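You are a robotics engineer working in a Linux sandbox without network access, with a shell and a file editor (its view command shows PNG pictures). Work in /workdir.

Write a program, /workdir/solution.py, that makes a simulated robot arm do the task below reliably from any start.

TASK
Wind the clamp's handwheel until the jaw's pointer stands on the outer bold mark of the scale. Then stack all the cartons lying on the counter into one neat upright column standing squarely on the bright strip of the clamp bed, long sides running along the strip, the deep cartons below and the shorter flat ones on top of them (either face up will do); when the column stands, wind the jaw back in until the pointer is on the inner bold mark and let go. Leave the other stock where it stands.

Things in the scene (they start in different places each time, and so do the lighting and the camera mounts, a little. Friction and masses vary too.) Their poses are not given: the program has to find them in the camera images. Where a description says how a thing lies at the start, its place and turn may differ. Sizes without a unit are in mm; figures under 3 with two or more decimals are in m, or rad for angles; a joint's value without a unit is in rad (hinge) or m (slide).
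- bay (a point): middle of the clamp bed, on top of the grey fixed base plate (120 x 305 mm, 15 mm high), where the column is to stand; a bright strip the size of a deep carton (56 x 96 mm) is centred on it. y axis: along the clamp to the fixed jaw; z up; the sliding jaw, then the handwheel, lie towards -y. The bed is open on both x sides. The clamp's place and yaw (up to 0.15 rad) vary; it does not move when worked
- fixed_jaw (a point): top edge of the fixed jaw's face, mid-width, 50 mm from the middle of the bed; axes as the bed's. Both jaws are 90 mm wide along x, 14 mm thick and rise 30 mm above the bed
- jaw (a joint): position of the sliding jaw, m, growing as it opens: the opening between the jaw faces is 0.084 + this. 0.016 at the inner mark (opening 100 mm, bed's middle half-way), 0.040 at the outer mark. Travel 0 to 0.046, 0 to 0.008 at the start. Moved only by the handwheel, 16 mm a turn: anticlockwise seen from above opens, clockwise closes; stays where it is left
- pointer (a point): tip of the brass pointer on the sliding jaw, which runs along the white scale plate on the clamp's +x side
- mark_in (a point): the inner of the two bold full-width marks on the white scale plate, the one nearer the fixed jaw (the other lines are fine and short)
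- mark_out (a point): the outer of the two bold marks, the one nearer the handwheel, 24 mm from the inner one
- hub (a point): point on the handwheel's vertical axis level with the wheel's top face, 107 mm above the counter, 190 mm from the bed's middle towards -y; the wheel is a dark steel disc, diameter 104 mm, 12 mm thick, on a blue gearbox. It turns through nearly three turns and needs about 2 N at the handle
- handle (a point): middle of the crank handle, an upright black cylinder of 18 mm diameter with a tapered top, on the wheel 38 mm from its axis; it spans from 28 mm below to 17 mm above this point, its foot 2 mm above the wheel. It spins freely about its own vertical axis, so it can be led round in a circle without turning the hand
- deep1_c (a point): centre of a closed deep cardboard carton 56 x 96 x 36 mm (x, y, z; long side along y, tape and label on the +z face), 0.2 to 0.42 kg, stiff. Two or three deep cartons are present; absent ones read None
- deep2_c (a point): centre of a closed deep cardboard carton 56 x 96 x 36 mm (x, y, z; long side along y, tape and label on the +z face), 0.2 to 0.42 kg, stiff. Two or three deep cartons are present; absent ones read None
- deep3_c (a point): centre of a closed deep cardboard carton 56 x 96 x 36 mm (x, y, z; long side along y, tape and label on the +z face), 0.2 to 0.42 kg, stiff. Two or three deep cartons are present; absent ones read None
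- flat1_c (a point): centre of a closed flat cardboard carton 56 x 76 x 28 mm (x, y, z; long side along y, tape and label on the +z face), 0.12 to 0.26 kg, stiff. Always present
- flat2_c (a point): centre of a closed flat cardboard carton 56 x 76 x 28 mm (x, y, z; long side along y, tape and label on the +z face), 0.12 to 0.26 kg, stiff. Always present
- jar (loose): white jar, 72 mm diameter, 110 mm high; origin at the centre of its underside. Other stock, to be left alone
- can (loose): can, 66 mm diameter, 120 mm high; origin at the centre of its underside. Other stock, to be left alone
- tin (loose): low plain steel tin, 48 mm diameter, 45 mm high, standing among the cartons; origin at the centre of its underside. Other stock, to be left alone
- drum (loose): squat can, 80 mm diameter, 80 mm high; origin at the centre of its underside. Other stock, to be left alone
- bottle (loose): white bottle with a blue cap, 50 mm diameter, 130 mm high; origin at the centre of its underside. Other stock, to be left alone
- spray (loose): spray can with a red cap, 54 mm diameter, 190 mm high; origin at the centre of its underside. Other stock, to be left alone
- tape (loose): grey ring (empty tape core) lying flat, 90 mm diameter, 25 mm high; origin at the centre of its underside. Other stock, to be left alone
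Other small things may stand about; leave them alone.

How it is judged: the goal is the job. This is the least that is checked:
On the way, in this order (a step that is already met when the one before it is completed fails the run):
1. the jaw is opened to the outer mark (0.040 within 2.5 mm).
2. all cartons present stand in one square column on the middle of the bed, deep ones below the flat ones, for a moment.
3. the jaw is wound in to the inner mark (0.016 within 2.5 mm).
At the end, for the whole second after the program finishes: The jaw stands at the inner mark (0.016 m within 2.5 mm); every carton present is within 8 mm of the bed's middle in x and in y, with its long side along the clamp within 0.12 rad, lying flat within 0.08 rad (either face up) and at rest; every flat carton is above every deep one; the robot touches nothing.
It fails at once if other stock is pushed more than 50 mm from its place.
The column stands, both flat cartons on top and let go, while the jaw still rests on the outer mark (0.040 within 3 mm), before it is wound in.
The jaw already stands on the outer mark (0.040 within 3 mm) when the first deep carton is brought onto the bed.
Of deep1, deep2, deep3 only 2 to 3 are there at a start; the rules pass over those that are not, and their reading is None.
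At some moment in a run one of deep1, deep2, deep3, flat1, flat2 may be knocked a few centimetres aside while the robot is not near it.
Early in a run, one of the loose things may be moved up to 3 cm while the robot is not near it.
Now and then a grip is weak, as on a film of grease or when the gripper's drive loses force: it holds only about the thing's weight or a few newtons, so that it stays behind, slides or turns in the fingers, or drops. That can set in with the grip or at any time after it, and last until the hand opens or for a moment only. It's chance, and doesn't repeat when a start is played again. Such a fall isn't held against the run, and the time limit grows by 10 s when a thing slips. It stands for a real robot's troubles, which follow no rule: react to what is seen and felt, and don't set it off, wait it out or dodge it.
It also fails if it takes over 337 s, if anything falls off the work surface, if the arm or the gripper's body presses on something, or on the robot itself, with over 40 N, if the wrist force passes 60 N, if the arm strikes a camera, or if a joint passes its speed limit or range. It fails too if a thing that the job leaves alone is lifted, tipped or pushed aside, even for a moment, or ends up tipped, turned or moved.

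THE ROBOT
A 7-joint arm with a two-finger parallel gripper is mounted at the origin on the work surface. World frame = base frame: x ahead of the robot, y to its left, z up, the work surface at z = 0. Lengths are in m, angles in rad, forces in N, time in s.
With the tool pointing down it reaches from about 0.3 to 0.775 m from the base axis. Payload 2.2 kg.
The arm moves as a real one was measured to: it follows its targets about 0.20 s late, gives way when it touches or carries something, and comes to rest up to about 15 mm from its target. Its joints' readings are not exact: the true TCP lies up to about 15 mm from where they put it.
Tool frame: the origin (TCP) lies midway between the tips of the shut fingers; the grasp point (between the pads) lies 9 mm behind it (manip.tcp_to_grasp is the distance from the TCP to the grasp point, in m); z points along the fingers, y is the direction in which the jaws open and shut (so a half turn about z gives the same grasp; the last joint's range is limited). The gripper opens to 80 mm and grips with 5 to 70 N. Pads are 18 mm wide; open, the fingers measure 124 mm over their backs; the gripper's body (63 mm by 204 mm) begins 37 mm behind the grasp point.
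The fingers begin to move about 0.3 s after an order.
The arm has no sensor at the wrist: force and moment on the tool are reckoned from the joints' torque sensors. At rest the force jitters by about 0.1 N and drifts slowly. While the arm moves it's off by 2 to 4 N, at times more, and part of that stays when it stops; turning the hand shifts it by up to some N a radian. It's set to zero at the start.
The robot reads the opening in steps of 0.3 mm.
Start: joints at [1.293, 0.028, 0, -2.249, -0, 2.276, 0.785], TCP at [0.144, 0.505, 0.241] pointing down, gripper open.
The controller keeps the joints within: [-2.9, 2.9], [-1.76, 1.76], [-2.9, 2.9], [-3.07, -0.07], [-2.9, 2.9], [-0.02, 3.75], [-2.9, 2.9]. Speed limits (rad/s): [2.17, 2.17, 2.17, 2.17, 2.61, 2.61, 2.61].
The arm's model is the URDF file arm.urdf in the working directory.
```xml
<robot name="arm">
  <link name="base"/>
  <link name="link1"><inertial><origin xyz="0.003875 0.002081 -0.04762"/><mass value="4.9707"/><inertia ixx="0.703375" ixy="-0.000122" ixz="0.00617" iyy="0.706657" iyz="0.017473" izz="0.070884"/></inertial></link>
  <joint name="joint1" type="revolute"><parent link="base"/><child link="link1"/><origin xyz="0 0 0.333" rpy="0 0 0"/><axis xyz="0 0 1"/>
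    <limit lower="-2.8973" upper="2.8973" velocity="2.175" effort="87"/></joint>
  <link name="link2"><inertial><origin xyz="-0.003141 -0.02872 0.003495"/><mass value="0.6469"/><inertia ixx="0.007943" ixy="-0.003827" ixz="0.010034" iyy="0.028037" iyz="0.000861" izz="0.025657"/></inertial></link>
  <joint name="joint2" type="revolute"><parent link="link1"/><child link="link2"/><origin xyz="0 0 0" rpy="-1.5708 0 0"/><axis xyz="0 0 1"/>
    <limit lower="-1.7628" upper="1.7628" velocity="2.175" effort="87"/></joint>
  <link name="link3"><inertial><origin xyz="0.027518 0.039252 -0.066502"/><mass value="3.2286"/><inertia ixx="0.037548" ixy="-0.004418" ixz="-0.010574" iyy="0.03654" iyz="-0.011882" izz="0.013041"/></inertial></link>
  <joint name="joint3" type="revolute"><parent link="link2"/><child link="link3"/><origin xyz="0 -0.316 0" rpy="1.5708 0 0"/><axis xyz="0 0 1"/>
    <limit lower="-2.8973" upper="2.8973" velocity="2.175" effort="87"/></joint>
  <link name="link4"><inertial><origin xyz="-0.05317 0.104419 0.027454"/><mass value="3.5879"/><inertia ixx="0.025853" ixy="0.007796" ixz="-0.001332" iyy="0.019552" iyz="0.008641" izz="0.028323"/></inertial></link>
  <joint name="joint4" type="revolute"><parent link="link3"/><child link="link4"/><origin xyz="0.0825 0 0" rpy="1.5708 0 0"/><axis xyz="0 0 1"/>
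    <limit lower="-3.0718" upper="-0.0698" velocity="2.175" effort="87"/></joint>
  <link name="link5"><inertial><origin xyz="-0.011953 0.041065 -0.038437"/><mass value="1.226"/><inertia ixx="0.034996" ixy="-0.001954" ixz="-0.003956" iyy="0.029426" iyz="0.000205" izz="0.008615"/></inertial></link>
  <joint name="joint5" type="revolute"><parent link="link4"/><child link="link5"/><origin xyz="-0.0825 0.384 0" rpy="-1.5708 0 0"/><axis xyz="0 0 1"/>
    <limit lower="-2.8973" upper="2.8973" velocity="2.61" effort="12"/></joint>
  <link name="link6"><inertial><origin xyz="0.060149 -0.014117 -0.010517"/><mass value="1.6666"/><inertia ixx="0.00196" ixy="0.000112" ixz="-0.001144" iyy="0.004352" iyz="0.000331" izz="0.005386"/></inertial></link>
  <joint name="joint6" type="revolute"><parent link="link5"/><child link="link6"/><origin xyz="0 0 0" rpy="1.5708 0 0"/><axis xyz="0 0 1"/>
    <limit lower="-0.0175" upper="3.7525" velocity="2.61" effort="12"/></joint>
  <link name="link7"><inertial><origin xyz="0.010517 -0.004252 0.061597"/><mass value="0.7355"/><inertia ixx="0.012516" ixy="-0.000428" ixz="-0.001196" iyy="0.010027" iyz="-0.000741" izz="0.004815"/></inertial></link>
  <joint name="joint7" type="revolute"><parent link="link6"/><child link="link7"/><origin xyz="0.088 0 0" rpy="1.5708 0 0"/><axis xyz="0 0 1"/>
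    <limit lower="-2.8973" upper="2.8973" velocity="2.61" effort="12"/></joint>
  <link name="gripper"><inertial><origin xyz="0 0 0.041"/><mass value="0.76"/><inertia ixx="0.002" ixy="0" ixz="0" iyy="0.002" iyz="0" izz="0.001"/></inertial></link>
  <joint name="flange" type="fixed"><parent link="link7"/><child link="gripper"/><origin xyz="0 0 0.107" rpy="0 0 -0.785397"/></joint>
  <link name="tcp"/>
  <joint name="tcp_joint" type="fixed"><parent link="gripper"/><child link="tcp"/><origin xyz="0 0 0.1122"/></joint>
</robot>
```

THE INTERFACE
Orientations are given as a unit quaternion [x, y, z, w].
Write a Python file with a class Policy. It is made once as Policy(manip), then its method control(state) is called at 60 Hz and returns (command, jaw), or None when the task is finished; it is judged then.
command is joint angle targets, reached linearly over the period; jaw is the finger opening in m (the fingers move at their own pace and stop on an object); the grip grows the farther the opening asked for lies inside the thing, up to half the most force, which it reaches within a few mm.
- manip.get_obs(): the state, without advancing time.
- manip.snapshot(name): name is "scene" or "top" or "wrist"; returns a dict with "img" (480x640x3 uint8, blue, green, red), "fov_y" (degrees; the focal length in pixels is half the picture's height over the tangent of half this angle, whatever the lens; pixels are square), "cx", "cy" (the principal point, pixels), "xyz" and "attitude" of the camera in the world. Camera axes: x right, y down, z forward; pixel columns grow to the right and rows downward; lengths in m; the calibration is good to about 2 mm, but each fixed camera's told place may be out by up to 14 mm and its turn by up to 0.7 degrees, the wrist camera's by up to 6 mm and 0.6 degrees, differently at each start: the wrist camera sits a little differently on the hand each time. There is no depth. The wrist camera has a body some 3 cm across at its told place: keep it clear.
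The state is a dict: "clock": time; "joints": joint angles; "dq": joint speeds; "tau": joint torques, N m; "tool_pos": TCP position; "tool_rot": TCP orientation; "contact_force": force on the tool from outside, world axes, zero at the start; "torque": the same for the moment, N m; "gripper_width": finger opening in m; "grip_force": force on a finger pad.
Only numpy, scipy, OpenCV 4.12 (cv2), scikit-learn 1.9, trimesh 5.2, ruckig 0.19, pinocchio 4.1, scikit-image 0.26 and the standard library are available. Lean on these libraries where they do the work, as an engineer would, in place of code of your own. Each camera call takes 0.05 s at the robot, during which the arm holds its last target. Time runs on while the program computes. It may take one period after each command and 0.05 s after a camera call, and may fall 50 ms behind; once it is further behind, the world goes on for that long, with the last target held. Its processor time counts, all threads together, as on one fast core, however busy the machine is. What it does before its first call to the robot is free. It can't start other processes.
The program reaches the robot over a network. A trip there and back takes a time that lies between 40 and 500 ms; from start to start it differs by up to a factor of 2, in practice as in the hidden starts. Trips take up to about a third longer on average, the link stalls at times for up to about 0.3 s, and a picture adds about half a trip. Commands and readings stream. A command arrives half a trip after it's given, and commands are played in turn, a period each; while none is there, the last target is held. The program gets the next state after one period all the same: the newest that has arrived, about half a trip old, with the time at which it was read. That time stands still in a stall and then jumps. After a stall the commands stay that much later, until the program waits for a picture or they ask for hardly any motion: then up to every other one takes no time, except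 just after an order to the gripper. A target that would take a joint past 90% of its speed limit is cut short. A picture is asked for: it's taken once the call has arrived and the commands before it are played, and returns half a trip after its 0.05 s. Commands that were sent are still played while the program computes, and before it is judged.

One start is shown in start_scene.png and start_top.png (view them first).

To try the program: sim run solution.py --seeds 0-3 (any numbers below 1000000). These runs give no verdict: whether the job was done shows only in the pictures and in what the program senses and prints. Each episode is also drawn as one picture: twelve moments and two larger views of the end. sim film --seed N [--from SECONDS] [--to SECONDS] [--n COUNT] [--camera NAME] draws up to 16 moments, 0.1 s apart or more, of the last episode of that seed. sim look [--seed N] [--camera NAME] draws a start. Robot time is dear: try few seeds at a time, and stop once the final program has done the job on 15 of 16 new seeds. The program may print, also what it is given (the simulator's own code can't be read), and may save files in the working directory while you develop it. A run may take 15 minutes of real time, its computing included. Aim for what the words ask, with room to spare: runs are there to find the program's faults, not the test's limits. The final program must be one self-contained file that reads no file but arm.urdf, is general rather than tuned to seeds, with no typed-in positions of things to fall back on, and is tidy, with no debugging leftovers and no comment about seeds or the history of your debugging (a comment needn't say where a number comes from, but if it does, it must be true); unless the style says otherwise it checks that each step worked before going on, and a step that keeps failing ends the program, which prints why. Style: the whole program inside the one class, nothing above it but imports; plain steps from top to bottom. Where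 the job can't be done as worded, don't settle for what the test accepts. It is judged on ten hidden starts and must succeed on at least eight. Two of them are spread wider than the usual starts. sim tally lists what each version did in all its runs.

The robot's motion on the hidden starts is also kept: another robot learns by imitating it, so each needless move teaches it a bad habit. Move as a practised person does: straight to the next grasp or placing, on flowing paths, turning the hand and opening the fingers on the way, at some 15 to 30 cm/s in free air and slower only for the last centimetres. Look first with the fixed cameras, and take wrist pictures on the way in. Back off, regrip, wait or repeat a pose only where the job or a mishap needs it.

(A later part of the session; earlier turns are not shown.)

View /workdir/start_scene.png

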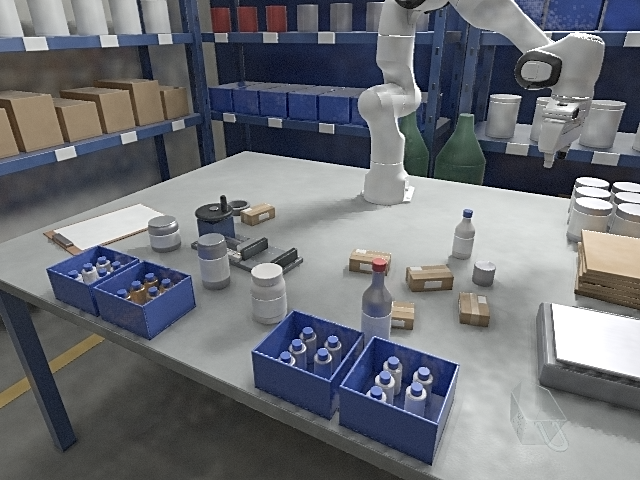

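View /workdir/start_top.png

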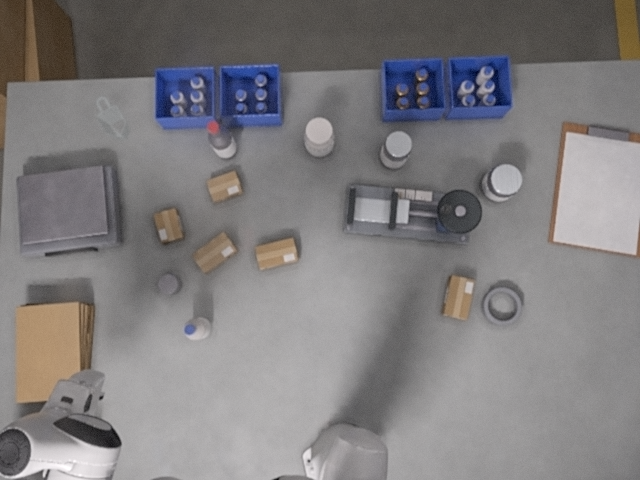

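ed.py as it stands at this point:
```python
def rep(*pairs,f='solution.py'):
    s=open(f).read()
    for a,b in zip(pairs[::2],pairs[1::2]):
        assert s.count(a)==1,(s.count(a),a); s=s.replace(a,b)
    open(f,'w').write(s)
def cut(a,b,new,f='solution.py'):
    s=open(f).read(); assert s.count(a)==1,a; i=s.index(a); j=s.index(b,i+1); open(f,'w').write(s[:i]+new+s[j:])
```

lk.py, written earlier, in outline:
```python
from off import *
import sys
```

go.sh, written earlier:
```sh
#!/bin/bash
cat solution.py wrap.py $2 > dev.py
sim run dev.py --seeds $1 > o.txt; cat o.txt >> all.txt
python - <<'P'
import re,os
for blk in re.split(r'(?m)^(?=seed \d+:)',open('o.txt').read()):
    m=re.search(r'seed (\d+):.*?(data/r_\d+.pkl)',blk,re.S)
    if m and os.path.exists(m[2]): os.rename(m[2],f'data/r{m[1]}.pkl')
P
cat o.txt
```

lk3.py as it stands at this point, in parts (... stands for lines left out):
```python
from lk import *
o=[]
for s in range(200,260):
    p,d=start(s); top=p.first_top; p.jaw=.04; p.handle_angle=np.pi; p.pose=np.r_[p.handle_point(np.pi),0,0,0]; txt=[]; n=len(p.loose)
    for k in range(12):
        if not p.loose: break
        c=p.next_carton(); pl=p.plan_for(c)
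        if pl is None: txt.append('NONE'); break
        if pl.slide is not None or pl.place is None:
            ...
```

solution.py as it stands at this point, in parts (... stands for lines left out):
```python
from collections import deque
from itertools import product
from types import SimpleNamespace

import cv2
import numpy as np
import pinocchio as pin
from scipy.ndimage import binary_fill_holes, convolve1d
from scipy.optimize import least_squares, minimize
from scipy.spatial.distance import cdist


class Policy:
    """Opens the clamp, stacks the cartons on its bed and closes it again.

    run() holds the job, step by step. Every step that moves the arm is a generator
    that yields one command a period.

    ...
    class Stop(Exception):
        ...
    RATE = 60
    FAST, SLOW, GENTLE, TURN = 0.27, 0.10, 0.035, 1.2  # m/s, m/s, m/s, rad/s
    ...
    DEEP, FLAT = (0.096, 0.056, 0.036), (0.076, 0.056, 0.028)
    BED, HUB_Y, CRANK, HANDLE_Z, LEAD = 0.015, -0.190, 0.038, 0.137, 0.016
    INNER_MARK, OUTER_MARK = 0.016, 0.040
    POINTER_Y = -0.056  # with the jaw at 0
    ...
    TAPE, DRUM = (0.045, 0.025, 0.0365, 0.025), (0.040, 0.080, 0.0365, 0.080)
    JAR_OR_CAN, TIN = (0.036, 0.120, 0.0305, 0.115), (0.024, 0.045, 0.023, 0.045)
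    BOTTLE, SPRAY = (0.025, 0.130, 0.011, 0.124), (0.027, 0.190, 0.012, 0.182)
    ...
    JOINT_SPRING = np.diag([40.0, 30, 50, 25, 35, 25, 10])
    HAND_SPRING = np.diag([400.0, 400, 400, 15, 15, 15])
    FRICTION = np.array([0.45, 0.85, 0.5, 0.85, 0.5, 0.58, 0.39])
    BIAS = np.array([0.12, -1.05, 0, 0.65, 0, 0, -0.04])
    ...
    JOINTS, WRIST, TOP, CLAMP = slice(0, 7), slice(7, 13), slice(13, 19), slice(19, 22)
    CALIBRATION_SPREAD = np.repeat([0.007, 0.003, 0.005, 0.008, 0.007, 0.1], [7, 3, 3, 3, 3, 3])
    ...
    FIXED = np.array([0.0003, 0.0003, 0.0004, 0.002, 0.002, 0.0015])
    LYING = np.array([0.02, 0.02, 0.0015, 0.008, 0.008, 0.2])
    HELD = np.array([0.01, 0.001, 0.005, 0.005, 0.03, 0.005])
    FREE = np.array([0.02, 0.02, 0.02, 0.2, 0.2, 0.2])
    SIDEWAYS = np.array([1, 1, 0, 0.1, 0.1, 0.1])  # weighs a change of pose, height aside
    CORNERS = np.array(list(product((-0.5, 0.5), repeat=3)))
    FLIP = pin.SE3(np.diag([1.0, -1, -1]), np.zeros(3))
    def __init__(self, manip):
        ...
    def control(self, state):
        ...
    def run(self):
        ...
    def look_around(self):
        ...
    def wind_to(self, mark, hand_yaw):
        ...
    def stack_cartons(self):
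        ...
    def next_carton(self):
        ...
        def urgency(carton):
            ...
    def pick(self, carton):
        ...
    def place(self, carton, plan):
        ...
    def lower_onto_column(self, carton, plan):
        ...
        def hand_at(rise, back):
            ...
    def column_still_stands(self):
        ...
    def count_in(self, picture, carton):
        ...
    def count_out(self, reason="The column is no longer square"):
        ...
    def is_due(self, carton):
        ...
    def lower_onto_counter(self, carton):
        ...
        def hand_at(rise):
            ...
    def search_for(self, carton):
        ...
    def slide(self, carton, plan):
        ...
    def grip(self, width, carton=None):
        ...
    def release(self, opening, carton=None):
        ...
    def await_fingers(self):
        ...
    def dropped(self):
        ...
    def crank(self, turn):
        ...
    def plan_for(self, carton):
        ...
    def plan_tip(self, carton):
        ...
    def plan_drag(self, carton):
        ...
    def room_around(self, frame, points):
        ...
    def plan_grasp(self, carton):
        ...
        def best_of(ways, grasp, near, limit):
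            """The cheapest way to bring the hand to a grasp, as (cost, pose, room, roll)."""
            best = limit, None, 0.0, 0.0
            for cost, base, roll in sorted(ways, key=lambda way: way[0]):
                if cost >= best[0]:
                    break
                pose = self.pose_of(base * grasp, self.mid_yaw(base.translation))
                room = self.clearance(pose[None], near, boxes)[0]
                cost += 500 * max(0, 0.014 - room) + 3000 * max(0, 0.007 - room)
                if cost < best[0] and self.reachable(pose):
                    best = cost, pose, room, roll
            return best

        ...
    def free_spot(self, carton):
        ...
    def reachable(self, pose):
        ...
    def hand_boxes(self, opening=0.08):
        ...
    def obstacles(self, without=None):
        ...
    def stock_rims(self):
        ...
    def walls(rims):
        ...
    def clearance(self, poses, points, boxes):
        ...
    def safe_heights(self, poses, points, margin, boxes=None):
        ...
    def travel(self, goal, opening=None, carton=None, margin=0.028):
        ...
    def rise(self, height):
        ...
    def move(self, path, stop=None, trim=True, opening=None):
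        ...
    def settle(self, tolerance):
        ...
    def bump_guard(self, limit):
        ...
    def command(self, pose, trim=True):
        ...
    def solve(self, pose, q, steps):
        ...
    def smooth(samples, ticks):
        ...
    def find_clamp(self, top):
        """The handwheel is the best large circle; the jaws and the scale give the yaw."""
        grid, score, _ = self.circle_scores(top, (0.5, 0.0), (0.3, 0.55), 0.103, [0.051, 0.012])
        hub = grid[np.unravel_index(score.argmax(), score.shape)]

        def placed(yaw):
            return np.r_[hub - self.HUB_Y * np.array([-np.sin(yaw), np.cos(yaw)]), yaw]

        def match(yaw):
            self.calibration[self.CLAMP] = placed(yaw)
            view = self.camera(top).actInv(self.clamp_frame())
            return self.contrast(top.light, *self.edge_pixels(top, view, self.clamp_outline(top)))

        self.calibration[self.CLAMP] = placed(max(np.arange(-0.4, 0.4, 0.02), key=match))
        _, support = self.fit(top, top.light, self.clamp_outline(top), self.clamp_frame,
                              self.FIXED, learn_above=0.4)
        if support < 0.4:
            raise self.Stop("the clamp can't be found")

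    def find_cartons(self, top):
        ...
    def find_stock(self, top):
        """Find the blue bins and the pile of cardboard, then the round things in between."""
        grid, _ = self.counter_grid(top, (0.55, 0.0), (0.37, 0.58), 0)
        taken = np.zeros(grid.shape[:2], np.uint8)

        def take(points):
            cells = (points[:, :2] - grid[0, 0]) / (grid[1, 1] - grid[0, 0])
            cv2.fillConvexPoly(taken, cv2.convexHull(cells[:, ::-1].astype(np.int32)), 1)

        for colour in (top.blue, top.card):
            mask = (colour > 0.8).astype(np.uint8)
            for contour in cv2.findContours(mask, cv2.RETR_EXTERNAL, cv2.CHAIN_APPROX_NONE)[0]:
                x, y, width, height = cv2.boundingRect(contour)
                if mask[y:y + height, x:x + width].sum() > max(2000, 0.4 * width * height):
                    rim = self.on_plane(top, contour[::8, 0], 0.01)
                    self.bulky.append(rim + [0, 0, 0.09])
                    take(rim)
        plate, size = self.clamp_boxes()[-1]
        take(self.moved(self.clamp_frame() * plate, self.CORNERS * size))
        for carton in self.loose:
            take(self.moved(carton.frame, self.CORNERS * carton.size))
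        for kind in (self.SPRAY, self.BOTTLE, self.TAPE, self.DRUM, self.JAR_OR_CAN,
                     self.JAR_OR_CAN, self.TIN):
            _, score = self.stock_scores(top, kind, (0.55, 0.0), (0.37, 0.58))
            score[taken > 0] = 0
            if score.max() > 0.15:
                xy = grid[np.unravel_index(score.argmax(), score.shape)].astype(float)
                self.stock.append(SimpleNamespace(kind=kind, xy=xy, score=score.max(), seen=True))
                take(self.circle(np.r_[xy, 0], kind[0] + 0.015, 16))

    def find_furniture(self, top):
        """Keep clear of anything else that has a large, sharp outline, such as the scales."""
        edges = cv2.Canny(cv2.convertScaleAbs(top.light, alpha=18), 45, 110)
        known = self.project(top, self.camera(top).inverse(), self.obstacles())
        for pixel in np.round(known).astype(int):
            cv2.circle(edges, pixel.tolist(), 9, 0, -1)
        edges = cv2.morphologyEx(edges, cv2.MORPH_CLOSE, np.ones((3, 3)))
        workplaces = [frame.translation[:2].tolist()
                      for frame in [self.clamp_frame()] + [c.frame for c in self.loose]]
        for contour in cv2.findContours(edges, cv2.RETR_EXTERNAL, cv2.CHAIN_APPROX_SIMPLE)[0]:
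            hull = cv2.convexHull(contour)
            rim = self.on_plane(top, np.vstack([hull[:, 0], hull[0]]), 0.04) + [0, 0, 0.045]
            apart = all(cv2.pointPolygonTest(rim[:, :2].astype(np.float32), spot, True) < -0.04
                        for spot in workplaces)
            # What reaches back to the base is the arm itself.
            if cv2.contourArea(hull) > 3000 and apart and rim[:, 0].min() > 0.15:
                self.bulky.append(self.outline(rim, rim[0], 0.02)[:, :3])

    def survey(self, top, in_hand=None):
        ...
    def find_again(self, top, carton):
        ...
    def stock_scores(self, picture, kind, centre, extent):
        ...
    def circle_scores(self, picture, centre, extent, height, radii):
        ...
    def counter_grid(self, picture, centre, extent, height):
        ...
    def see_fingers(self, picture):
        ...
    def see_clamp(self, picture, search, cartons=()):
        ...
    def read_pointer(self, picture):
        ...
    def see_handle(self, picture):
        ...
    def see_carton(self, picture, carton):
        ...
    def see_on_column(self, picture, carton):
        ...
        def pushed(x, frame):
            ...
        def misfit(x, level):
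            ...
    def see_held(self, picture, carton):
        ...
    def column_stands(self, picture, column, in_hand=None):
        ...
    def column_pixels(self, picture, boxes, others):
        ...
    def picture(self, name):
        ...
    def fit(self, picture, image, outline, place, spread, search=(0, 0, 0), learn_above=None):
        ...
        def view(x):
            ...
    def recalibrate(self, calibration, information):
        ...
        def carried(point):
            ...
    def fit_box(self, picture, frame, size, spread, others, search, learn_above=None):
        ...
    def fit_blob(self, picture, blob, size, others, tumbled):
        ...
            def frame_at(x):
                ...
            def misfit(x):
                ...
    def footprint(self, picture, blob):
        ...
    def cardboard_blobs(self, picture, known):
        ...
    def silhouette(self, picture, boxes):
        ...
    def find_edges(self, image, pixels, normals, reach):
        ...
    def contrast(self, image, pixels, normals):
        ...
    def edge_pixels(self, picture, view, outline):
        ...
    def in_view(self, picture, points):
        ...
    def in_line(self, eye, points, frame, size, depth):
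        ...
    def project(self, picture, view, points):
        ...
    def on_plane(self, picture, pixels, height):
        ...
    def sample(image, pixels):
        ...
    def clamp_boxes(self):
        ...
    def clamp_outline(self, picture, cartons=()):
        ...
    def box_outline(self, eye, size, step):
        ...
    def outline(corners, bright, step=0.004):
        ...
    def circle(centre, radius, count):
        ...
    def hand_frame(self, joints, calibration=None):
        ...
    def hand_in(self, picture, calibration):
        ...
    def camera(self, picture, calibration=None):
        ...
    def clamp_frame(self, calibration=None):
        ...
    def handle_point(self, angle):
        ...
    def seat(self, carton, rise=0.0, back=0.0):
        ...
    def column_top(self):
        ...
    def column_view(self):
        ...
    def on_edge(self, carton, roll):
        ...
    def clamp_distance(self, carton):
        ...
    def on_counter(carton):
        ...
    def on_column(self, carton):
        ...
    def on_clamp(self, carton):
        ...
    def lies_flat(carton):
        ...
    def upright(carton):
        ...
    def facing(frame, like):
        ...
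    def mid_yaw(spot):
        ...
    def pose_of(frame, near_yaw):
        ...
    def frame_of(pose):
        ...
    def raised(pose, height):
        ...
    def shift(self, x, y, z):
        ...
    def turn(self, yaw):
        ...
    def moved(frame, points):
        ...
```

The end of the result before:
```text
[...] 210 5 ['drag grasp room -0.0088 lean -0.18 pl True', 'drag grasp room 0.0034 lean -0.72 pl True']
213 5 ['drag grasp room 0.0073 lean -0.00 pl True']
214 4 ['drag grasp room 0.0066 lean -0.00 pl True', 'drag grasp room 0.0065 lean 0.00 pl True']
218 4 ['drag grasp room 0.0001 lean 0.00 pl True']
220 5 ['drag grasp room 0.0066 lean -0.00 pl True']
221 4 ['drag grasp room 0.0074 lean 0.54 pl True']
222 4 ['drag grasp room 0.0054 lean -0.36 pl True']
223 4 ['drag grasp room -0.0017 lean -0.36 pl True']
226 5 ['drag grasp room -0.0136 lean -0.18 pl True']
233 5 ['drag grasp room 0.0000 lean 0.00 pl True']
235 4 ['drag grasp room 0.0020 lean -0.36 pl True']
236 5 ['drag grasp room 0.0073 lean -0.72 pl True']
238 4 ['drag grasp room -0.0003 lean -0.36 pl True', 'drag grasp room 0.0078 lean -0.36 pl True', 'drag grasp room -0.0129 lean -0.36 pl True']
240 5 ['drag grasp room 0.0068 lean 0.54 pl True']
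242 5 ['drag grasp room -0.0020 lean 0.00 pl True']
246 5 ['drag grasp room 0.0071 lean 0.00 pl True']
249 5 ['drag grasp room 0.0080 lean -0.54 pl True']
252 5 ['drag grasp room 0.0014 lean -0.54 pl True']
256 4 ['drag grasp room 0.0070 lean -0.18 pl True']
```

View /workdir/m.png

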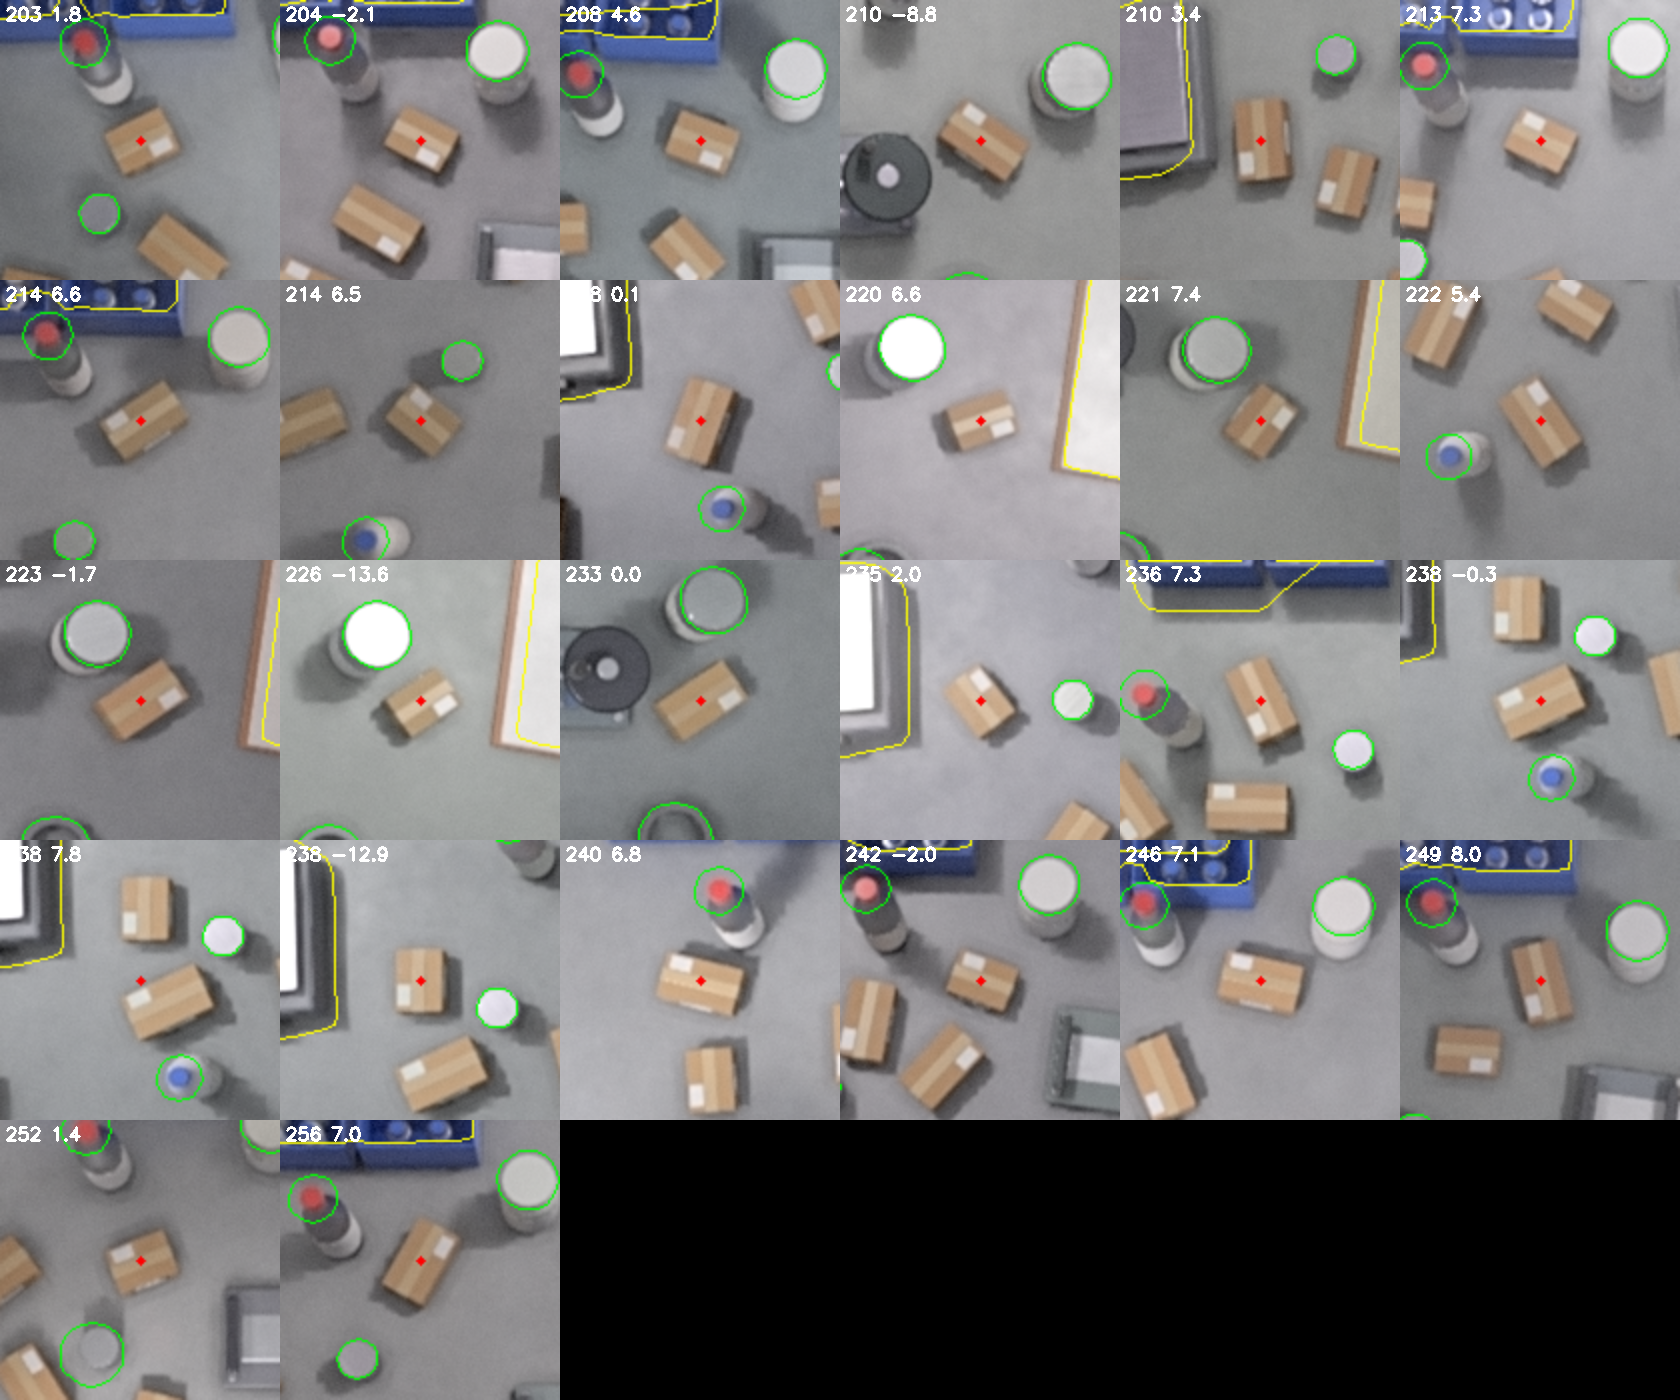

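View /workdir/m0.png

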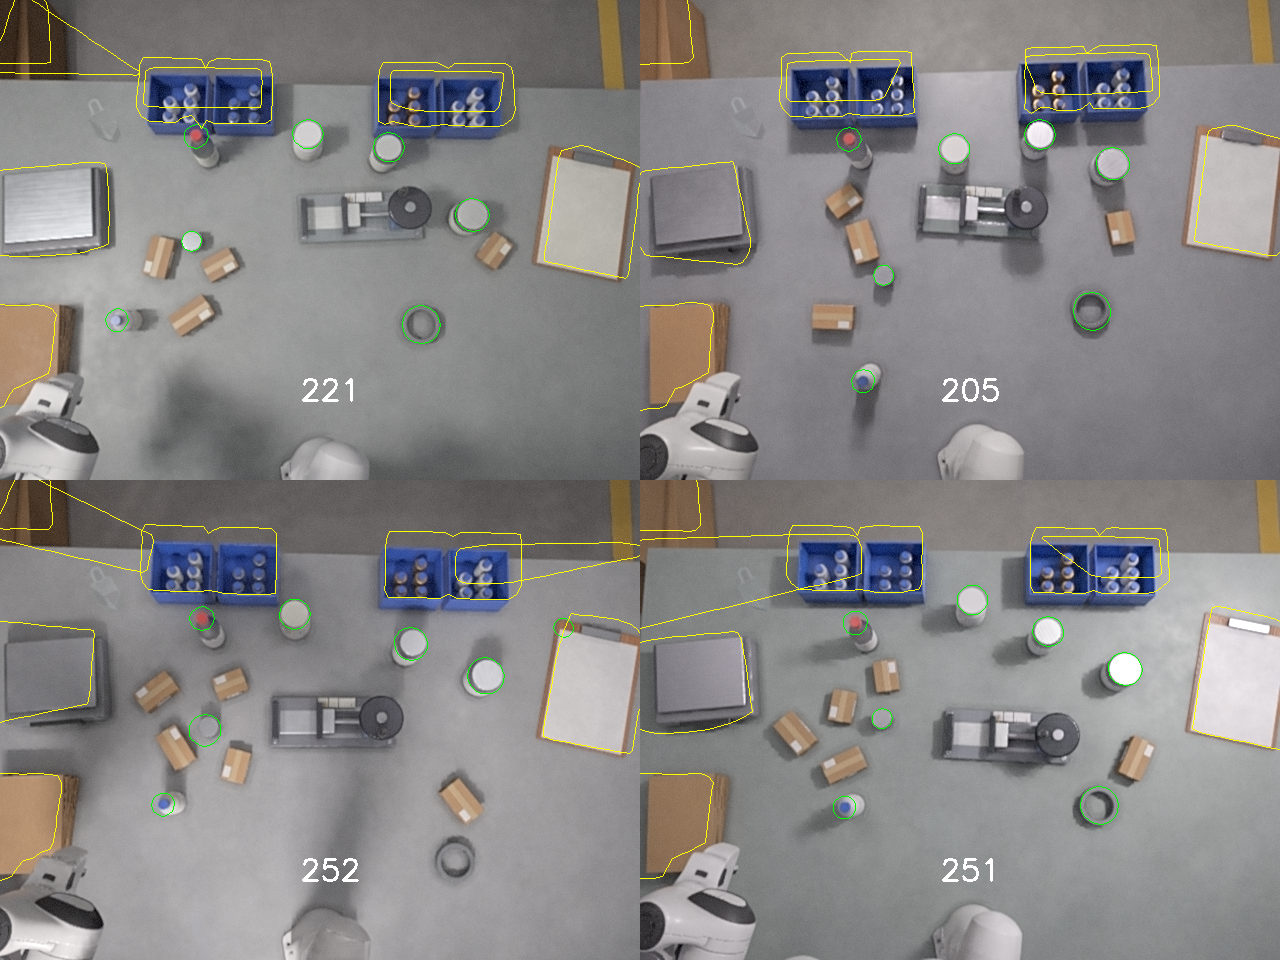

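```bash
cd /workdir && export OMP_NUM_THREADS=1; python - <<'E'
from ed import *
rep("        grid, _ = self.counter_grid(top, (0.55, 0.0), (0.37, 0.58), 0)\n","        counter = (0.5, 0.0), (0.42, 0.62)  # its middle and half its size\n        grid, _ = self.counter_grid(top, *counter, 0)\n",
"self.stock_scores(top, kind, (0.55, 0.0), (0.37, 0.58))","self.stock_scores(top, kind, *counter)",
"3000 * max(0, 0.007 - room)","3000 * max(0, 0.009 - room)",
'''            rim = self.on_plane(top, np.vstack([hull[:, 0], hull[0]]), 0.04) + [0, 0, 0.045]
''','''            # A brown border means the clipboard, which lies flat.
            half = 0.01 if np.median(self.sample(brown, contour)) > 0.5 else 0.043
            rim = self.on_plane(top, np.vstack([hull[:, 0], hull[0]]), half) + [0, 0, half]
''',
'''        workplaces = [frame''','''        brown = cv2.dilate(top.card, np.ones((7, 7)))
        workplaces = [frame''',"  # its middle and half its size","  # middle and half size of the part within reach")
rep("    if txt:","    txt+=[('low',p.stock.index(t) if 0 else t.kind[:2],round(float(t.score),2)) for t in p.stock if t.score<.45]; ST.append([t.xy for t in sorted(p.stock,key=lambda t:(t.kind,t.xy[1]))])\n    if txt:","o=[]\n","o=[];ST=[]\n",f='lk3.py')
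open('lk3.py','a').write("print(np.min(ST,0).T,np.max(ST,0).T,sep='\\n')\n")
E
python lk.py >/dev/null; python lk3.py
```

View /workdir/m.png

```text
203 4 ['drag grasp room 0.0018 lean -0.54 pl True']
204 5 ['drag grasp room -0.0021 lean 0.00 pl True']
208 5 ['drag grasp room 0.0046 lean 0.00 pl True']
210 5 ['drag grasp room -0.0088 lean -0.18 pl True', 'drag grasp room 0.0034 lean -0.72 pl True']
214 4 ['drag grasp room 0.0066 lean -0.00 pl True']
218 4 ['drag grasp room -0.0010 lean 0.00 pl True']
221 4 ['drag grasp room 0.0074 lean 0.54 pl True', ('low', (0.025, 0.13), 0.29)]
222 4 ['drag grasp room 0.0054 lean -0.36 pl True']
223 4 ['drag grasp room 0.0019 lean -0.36 pl True']
226 5 ['drag grasp room -0.0032 lean -0.36 pl True']
233 5 ['drag grasp room 0.0000 lean 0.00 pl True']
235 4 ['drag grasp room 0.0020 lean -0.36 pl True']
238 4 ['drag grasp room -0.0003 lean -0.36 pl True', 'drag grasp room -0.0139 lean -0.36 pl True']
242 5 ['drag grasp room -0.0020 lean 0.00 pl True']
246 5 ['drag grasp room 0.0071 lean 0.00 pl True']
249 5 ['drag grasp room 0.0080 lean -0.54 pl True']
252 5 ['drag grasp room 0.0022 lean 0.36 pl True']
256 4 ['drag grasp room 0.0070 lean -0.18 pl True']
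[[ 0.34   0.182  0.654  0.684  0.702  0.546  0.176]
 [ 0.12   0.24   0.226 -0.28  -0.004 -0.442 -0.316]]
[[ 0.65   0.442  0.772  0.784  0.854  0.692  0.418]
 [ 0.44   0.484  0.404 -0.038  0.12  -0.31  -0.122]]
```

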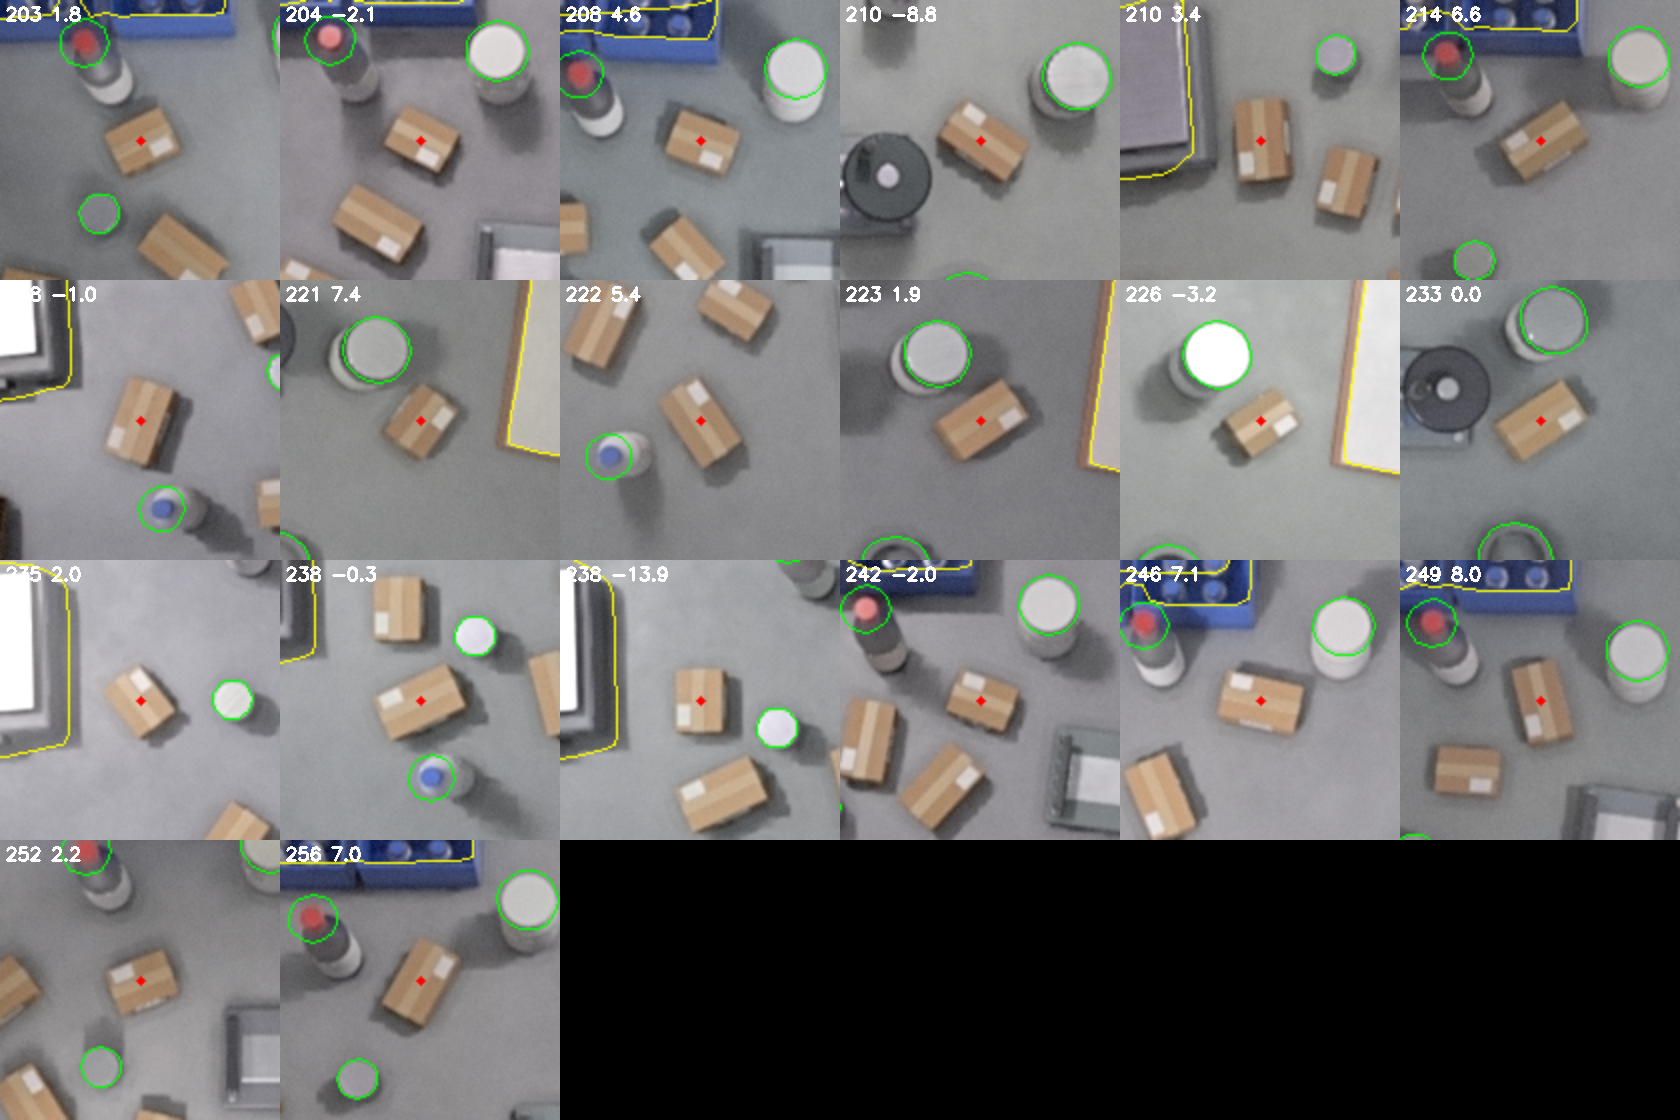

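```bash
cd /workdir && export OMP_NUM_THREADS=1; for s in $(seq 260 359); do f=$(sim look --seed $s --camera top | sed 's/picture: //'); mv $f looks/$s.png; done; sed -i 's/range(200,260)/range(260,360)/' lk.py lk3.py; python lk.py | grep -E "FAIL|stock [0-6]|clamp 0\.[0-7]|n 4 [56]|n 5 6"; python lk3.py
```

```text
349 FAIL Stop("the clamp can't be found")
273 5 ['drag grasp room 0.0056 lean -0.54 pl True']
274 4 ['drag grasp room 0.0040 lean -0.36 pl True']
277 5 ['drag grasp room -0.0044 lean 0.00 pl True']
282 4 ['drag grasp room 0.0002 lean -0.72 pl False', 'drag grasp room 0.0079 lean -0.54 pl True', 'drag grasp room 0.0027 lean -0.54 pl True']
283 5 ['drag grasp room -0.0031 lean 0.72 pl True']
284 5 ['drag grasp room 0.0073 lean 0.72 pl True']
297 5 ['drag grasp room 0.0040 lean -0.36 pl True']
309 5 ['drag grasp room 0.0004 lean 0.18 pl True', 'drag grasp room -0.0015 lean -0.54 pl True']
311 5 ['drag grasp room 0.0045 lean 0.54 pl True']
326 4 ['drag grasp room 0.0067 lean -0.18 pl True']
336 5 ['drag grasp room 0.0039 lean -0.72 pl True']
Traceback (most recent call last):
  File "/workdir/lk3.py", line 4, in <module>
    p,d=start(s); top=p.first_top; p.jaw=.04; p.handle_angle=np.pi; p.pose=np.r_[p.handle_point(np.pi),0,0,0]; txt=[]; n=len(p.loose)
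        ~~~~~^^^
  File "/workdir/lk.py", line 6, in start
    return mk(d),d
           ~~^^^
  File "/workdir/off.py", line 12, in mk
    p=P(M(d)); p.sup=[]; p.state=d['st']; p.look_around(); return p
                                          ~~~~~~~~~~~~~^^
  File "/workdir/solution.py", line 108, in look_around
    self.find_clamp(top)
    ~~~~~~~~~~~~~~~^^^^^
  File "/workdir/solution.py", line 774, in find_clamp
    raise self.Stop("the clamp can't be found")
solution.Policy.Stop: the clamp can't be found
```

```bash
cd /workdir && export OMP_NUM_THREADS=1; python - <<'E'
from lk import *
def pre(s):
    d=load('data/s0.pkl'); d['top']=dict(d['top'],img=cv2.imread(f'looks/{s}.png'),xyz=np.array([.342,.05,1.393]),attitude=np.array([.7053,-.7053,.0505,-.0505])/np.linalg.norm([.7053,-.7053,.0505,-.0505]))
    p=P(M(d)); p.sup=[]; p.state=d['st']; return p,p.picture('top')
R=[]
for s in range(200,360):
    p,top=pre(s); g,sc,_=p.circle_scores(top,(0.5,0.),(.3,.55),.103,[.051,.012]); h=g[np.unravel_index(sc.argmax(),sc.shape)]; s2=np.where(np.linalg.norm(g-h,axis=2)>.02,sc,0); R.append((sc.max()-s2.max(),s,sc.max(),*h,*g[np.unravel_index(s2.argmax(),sc.shape)]))
print(np.array(sorted(R)[:8]))
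cv2.imwrite('m.png',np.hstack([cv2.imread('looks/349.png'),cv2.imread('looks/o282.png')]))
E
```

View /workdir/m.png

```text
[[  0.013 349.      0.707   0.278  -0.29    0.612  -0.166]
 [  0.017 293.      0.741   0.608  -0.138   0.288  -0.222]
 [  0.028 288.      0.729   0.566  -0.268   0.314  -0.232]
 [  0.045 236.      0.691   0.638  -0.16    0.254  -0.186]
 [  0.046 348.      0.761   0.48   -0.124   0.324  -0.274]
 [  0.062 299.      0.705   0.47   -0.26    0.328  -0.224]
 [  0.064 229.      0.729   0.516  -0.238   0.34   -0.254]
 [  0.065 242.      0.789   0.566  -0.244   0.35   -0.288]]
```

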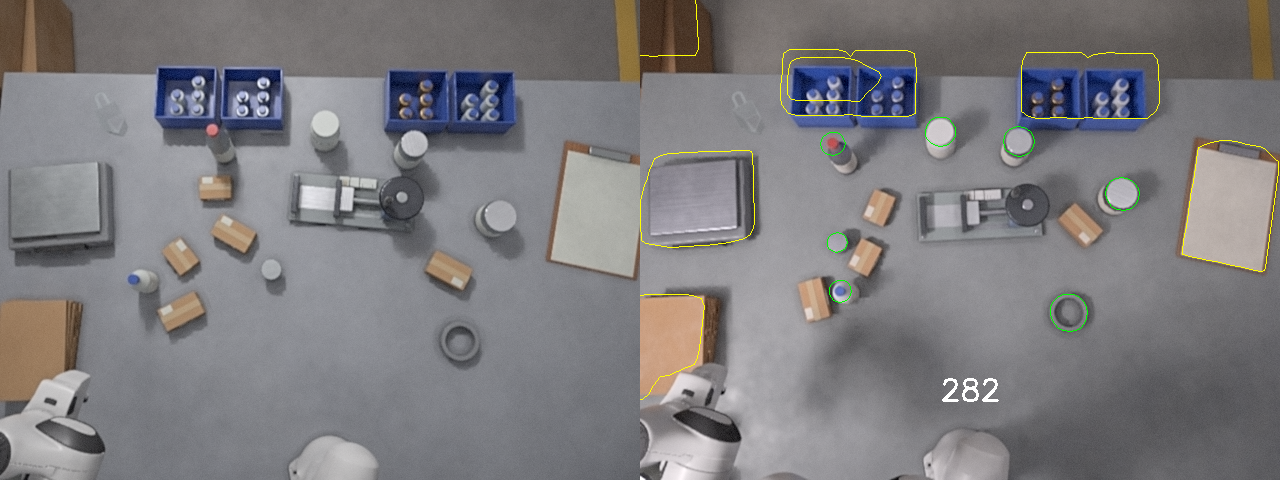

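```bash
cd /workdir && export OMP_NUM_THREADS=1; python - <<'E'
from ed import *
cut('''        """The handwheel is the best large circle''','''        _, support = self.fit(top, top.light''','''        """The handwheel is one of the best large circles; the whole outline tells which."""
        grid, score, _ = self.circle_scores(top, (0.5, 0.0), (0.3, 0.55), 0.103, [0.051, 0.012])
        hubs = grid[tuple(peak_local_max(score, min_distance=15, num_peaks=3).T)]
        places = [np.r_[hub - self.HUB_Y * np.array([-np.sin(yaw), np.cos(yaw)]), yaw]
                  for hub, yaw in product(hubs, np.arange(-0.4, 0.4, 0.02))]

        def match(place):
            self.calibration[self.CLAMP] = place
            view = self.camera(top).actInv(self.clamp_frame())
            return self.contrast(top.light, *self.edge_pixels(top, view, self.clamp_outline(top)))

        self.calibration[self.CLAMP] = max(places, key=match)
''')
rep("from scipy.spatial.distance import cdist\n","from scipy.spatial.distance import cdist\nfrom skimage.feature import peak_local_max\n")
E
sed -i 's/range(260,360)/range(200,360)/' lk.py; python lk.py > lk.txt; grep -E "FAIL|stock [0-6]|clamp 0\.[0-7]|n 4 [56]|n 5 6" lk.txt; grep clamp lk.txt | tr -d '[]' | awk '{print $1,$4,$5,$6}' | sort -k2 -n | sed -n '1,3p;158,160p'; sed -i 's/range(260,360)/range(340,360)/' lk3.py; python lk3.py; ./go.sh 210,282,203 | grep -vE "pointer True|clamp#.* (0.9|1.0)|handle"
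```

```text
236 clamp 0.78 [0.626 0.03  0.061] n 5 5 minsup 0.85 margin 0.22 [85, 86, 108, 111, 111] stock 7 0.54
251 clamp 0.94 [ 0.482 -0.008 -0.055] n 5 6 minsup 0.0 margin 0.00 [84, 85, 105, 105, 107, 211] stock 7 0.56
259 0.406 0.025 0.078
335 0.42 0.03 -0.018
219 0.425 0.003 0.177
333 0.645 0.106 0.069
267 0.653 0.017 -0.183
277 0.662 0.105 -0.149
349 5 ['drag grasp room 0.0047 lean -0.54 pl True']
[[ 0.404  0.18   0.684  0.684  0.728  0.562  0.24 ]
 [ 0.14   0.2    0.228 -0.194  0.006 -0.418 -0.306]]
[[ 0.658  0.412  0.754  0.86   0.798  0.742  0.336]
 [ 0.454  0.44   0.398 -0.026  0.088 -0.306 -0.128]]
seed 210: ran (110.69 s, 0.97 s of it while the program computed)
  peaks (forces smoothed over 0.04 s; joint_speed as a share of its limit): {'wrist_N': 15.09, 'joint_speed': 0.63}
  printed:
     14.6 carton#5 4 True 0.78 [ 0.1 -0.5 -0.6] z 0.0174 [0. 0. 1.]
     17.0 slide 4 [ 0.538 -0.263  0.037  0.     0.    -1.441] [-0.076  0.01   0.   ] room 0.0274 12.0
    A carton can't be gripped as it lies; shifting it with the fingertips.
     20.5 carton#6 4 True 0.92 [-0.2 -0.3  0.3] z 0.0177 [0. 0. 1.]
     23.1 plan 4 [ 0.473 -0.254  0.017  0.     0.    -2.256] shift 0.000 room 0.0218 0 1.6
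     27.3 held#8 [0.86] [-1.3, -0.2, -0.4, 0.3, -5.5, 1.3]
     30.0 COLUMN#10 1 True (1.0, [-0.7, 1.1, -1.1, 0.0, -0.0, 1.9])
     31.9 carton#11 2 True 0.88 [ 5.1  4.9 -0.9] z 0.0171 [-0. -0.  1.]
     34.9 plan 2 [ 0.492  0.265  0.016 -0.     0.     2.94 ] shift 0.006 room 0.0092 0 1.6
     36.6 held#13 [1.0] [-0.4, -0.0, 0.9, 1.6, 4.1, 1.5]
     38.9 COLUMN#15 2 True (0.99, [0.4, 1.2, -0.4, -0.0, 0.0, 3.5])
     41.3 carton#16 3 True 0.87 [-0.3  5.   0.2] z 0.0182 [ 0. -0.  1.]
     43.9 slide 3 [ 0.544  0.471  0.042  0.    -0.4    1.653] [-0.127 -0.01   0.   ] room 0.0234 12.0
    A carton can't be gripped as it lies; shifting it with the fingertips.
     48.9 carton#17 3 True 0.96 [-6.2  0.8  0.2] z 0.0184 [ 0. -0.  1.]
     51.0 plan 3 [0.43  0.463 0.011 0.    0.    3.133] shift 0.000 room 0.0201 0 1.6
     53.2 held#19 [1.0] [0.3, -0.1, -0.0, 2.2, 11.4, 1.0]
     53.2 COLUMN#19 2 False 
    The column is no longer square; its top carton has to come off.
     59.7 carton#21 2 False 0.61 [0. 0. 0.] z 0.0690 [0. 0. 1.]
     65.6 carton#23 2 True 0.93 [ 1.1 -0.1  1. ] z 0.0190 [-0. -0.  1.]
     67.8 plan 2 [ 0.505  0.185  0.012 -0.     0.     1.721] shift 0.000 room 0.0261 0 1.6
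     69.0 held#25 [1.0] [0.5, -0.1, -1.0, 0.4, 9.6, 0.5]
     71.3 COLUMN#27 2 True (1.0, [0.5, 1.4, -0.4, -0.0, 0.0, 0.9])
     73.8 carton#28 3 True 0.87 [ 2.5 -0.4 -0.9] z 0.0171 [-0.  0.  1.]
     75.9 plan 3 [ 0.407 -0.358  0.01  -0.     0.     1.595] shift 0.000 room 0.0552 0 1.6
     78.3 held#30 [1.0] [1.2, -0.1, 0.7, 1.6, 10.5, 0.5]
     81.5 COLUMN#32 3 True (1.0, [-0.4, 0.4, -0.5, -0.0, -0.0, 3.7])
     83.5 carton#33 0 True 0.77 [ 4.   2.3 -1.8] z 0.0122 [0. 0. 1.]
     85.6 plan 0 [ 0.494  0.369  0.007 -0.    -0.     2.874] shift 0.000 room 0.0310 0 1.6
     87.4 held#35 [1.0] [4.1, -0.1, -11.7, 0.6, 9.5, 1.2]
     89.7 COLUMN#37 4 True (1.0, [0.2, 1.6, -0.8, 0.0, -0.0, 3.5])
     91.4 carton#38 1 True 0.99 [ 0.5  1.7 -0.9] z 0.0131 [-0. -0.  1.]
     93.8 plan 1 [ 0.353  0.27   0.008  0.    -0.18   1.528] shift 0.008 room 0.0157 0 1.6
     96.6 held#40 [1.0] [-0.4, -0.0, -0.9, -0.2, -1.7, 1.9]
     99.5 COLUMN#41 5 True (1.0, [-0.2, 0.3, -0.8, -0.0, -0.0, 3.3])
    107.3 clamp#43 0.81 [-0.0, -0.1, 0.0]
    Done: 5 cartons stacked, jaw at 16.0 mm.
    data/r_365371.pkl [7.0, 7.5, -6.4, -3.7, 15.9, -7.0, -0.1, -3.9, -4.3, -0.5, -6.2, 0.3, 4.4]
seed 282: ran (79.74 s, 1.62 s of it while the program computed)
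  peaks (forces smoothed over 0.04 s; joint_speed as a share of its limit): {'wrist_N': 13.85, 'joint_speed': 0.55}
  printed:
     15.3 carton#5 3 True 0.82 [-2.   1.4  0.1] z 0.0181 [-0.  0.  1.]
     17.9 slide 3 [ 0.56  -0.281  0.038  0.     0.    -1.585] [-0.074  0.021  0.   ] room 0.0148 12.0
    A carton can't be gripped as it lies; shifting it with the fingertips.
     21.4 carton#6 3 True 0.91 [-2.   1.9 -0.1] z 0.0180 [-0. -0.  1.]
     23.8 plan 3 [ 0.495 -0.261  0.017  0.     0.    -2.397] shift 0.000 room 0.0260 0 1.6
     27.8 held#8 [0.97] [-1.3, -0.4, -1.5, -0.6, -15.6, -2.8]
     30.6 COLUMN#10 1 True (1.0, [-0.4, 0.9, -0.6, 0.0, 0.0, -8.4])
     33.0 carton#11 2 True 0.94 [-0.2 -1.8  0.2] z 0.0182 [0. 0. 1.]
     37.4 plan 2 [ 0.402  0.384  0.017  0.    -0.36   3.431] shift 0.024 room 0.0082 0 1.6
     40.8 held#13 [0.9] [-0.2, -0.3, -0.7, 0.8, 3.6, 1.1]
     43.6 COLUMN#15 2 True (0.93, [0.0, -0.0, -0.6, 0.0, -0.0, 2.5])
     45.8 carton#16 0 True 0.89 [-0.8 -1.6  2.3] z 0.0163 [-0.  0.  1.]
     48.3 plan 0 [ 0.595  0.215  0.011 -0.     0.18   2.757] shift 0.000 room 0.0137 0 1.6
     50.2 held#18 [1.0] [-0.9, -0.4, -2.9, 2.3, 2.4, 1.1]
     52.7 COLUMN#20 3 True (1.0, [0.3, -0.5, -0.8, 0.0, 0.0, -0.5])
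     55.4 carton#21 1 True 0.84 [ 1.  -3.5  1.3] z 0.0153 [0. 0. 1.]
     58.0 slide 1 [ 0.472  0.246  0.031  0.     0.    -0.448] [-0.044 -0.092  0.   ] room 0.0274 12.0
    A carton can't be gripped as it lies; shifting it with the fingertips.
     61.4 carton#22 1 True 0.93 [-3.4 -9.6 -0.3] z 0.0150 [0. 0. 1.]
     64.2 plan 1 [ 0.432  0.158  0.01   0.     0.    -0.459] shift 0.000 room 0.0348 0 1.6
     66.4 held#24 [1.0] [-0.8, -0.3, -2.0, -0.2, -0.2, 1.5]
     68.7 COLUMN#25 4 True (1.0, [0.6, 1.1, -1.1, -0.0, 0.0, 5.3])
     76.2 clamp#27 0.78 [0.1, 0.1, 0.0]
    Done: 4 cartons stacked, jaw at 16.1 mm.
    data/r_331695.pkl [1.8, 6.6, 6.1, -9.1, 13.0, -4.3, -1.5, -0.1, 3.1, -3.4, -2.0, -0.3, 2.3]
seed 203: ran (65.41 s, 0.94 s of it while the program computed)
  peaks (forces smoothed over 0.04 s; joint_speed as a share of its limit): {'wrist_N': 11.12, 'joint_speed': 0.77}
  printed:
     14.9 carton#5 3 True 0.93 [-3.7 -1.6 -0.3] z 0.0177 [0. 0. 1.]
     17.0 plan 3 [ 0.529  0.198  0.017 -0.    -0.     0.89 ] shift 0.000 room 0.0417 -0.24 1.5
     18.6 held#7 [0.87] [-1.9, -0.1, -0.7, 0.3, -3.2, 3.0]
     21.6 COLUMN#9 1 True (0.9, [-0.7, -0.2, -1.3, 0.0, 0.0, 18.4])
     24.8 carton#10 2 True 0.99 [-1.5 -4.  -1.9] z 0.0161 [-0. -0.  1.]
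     27.0 plan 2 [ 0.376  0.313  0.009  0.     0.    -0.854] shift 0.000 room 0.0219 -0.24 1.5
     29.6 held#12 [0.98] [-0.9, 0.1, 0.2, 1.3, -5.9, 2.4]
     32.2 COLUMN#14 2 True (1.0, [1.1, 0.7, -0.0, 0.0, 0.0, -0.3])
     35.2 carton#15 1 True 0.96 [-0.6 -0.3  0.3] z 0.0143 [-0. -0.  1.]
     37.2 plan 1 [0.483 0.379 0.009 0.    0.    1.325] shift 0.000 room 0.0132 0 1.5
     39.6 held#17 [0.98] [-0.5, -0.2, -1.0, -0.2, 5.7, 0.6]
     42.3 COLUMN#19 3 True (1.0, [0.2, 0.8, -0.9, 0.0, 0.0, -3.2])
     44.4 carton#20 0 True 0.85 [-0.5 -2.6  2.1] z 0.0161 [0. 0. 1.]
     48.2 plan 0 [ 0.629  0.22   0.017  0.    -0.72   2.024] shift 0.017 room 0.0098 0 1.5
     51.4 held#22 [0.84] [2.4, -1.3, -4.7, 2.0, -25.1, -15.0]
     54.1 COLUMN#23 4 True (0.92, [-0.4, -0.1, -1.7, 0.0, 0.0, -22.7])
    Done: 4 cartons stacked, jaw at 16.0 mm.
    data/r_367589.pkl [7.3, 7.1, 4.2, -7.8, 16.6, -4.8, -3.0, -1.4, -0.4, -5.2, -3.3, -0.8, -1.9]
seed 203 drawn, picture: /workdir/pics/film_37_203.png
seed 210 drawn, picture: /workdir/pics/film_37_210.png
seed 282 drawn, picture: /workdir/pics/film_37_282.png
3 run
```

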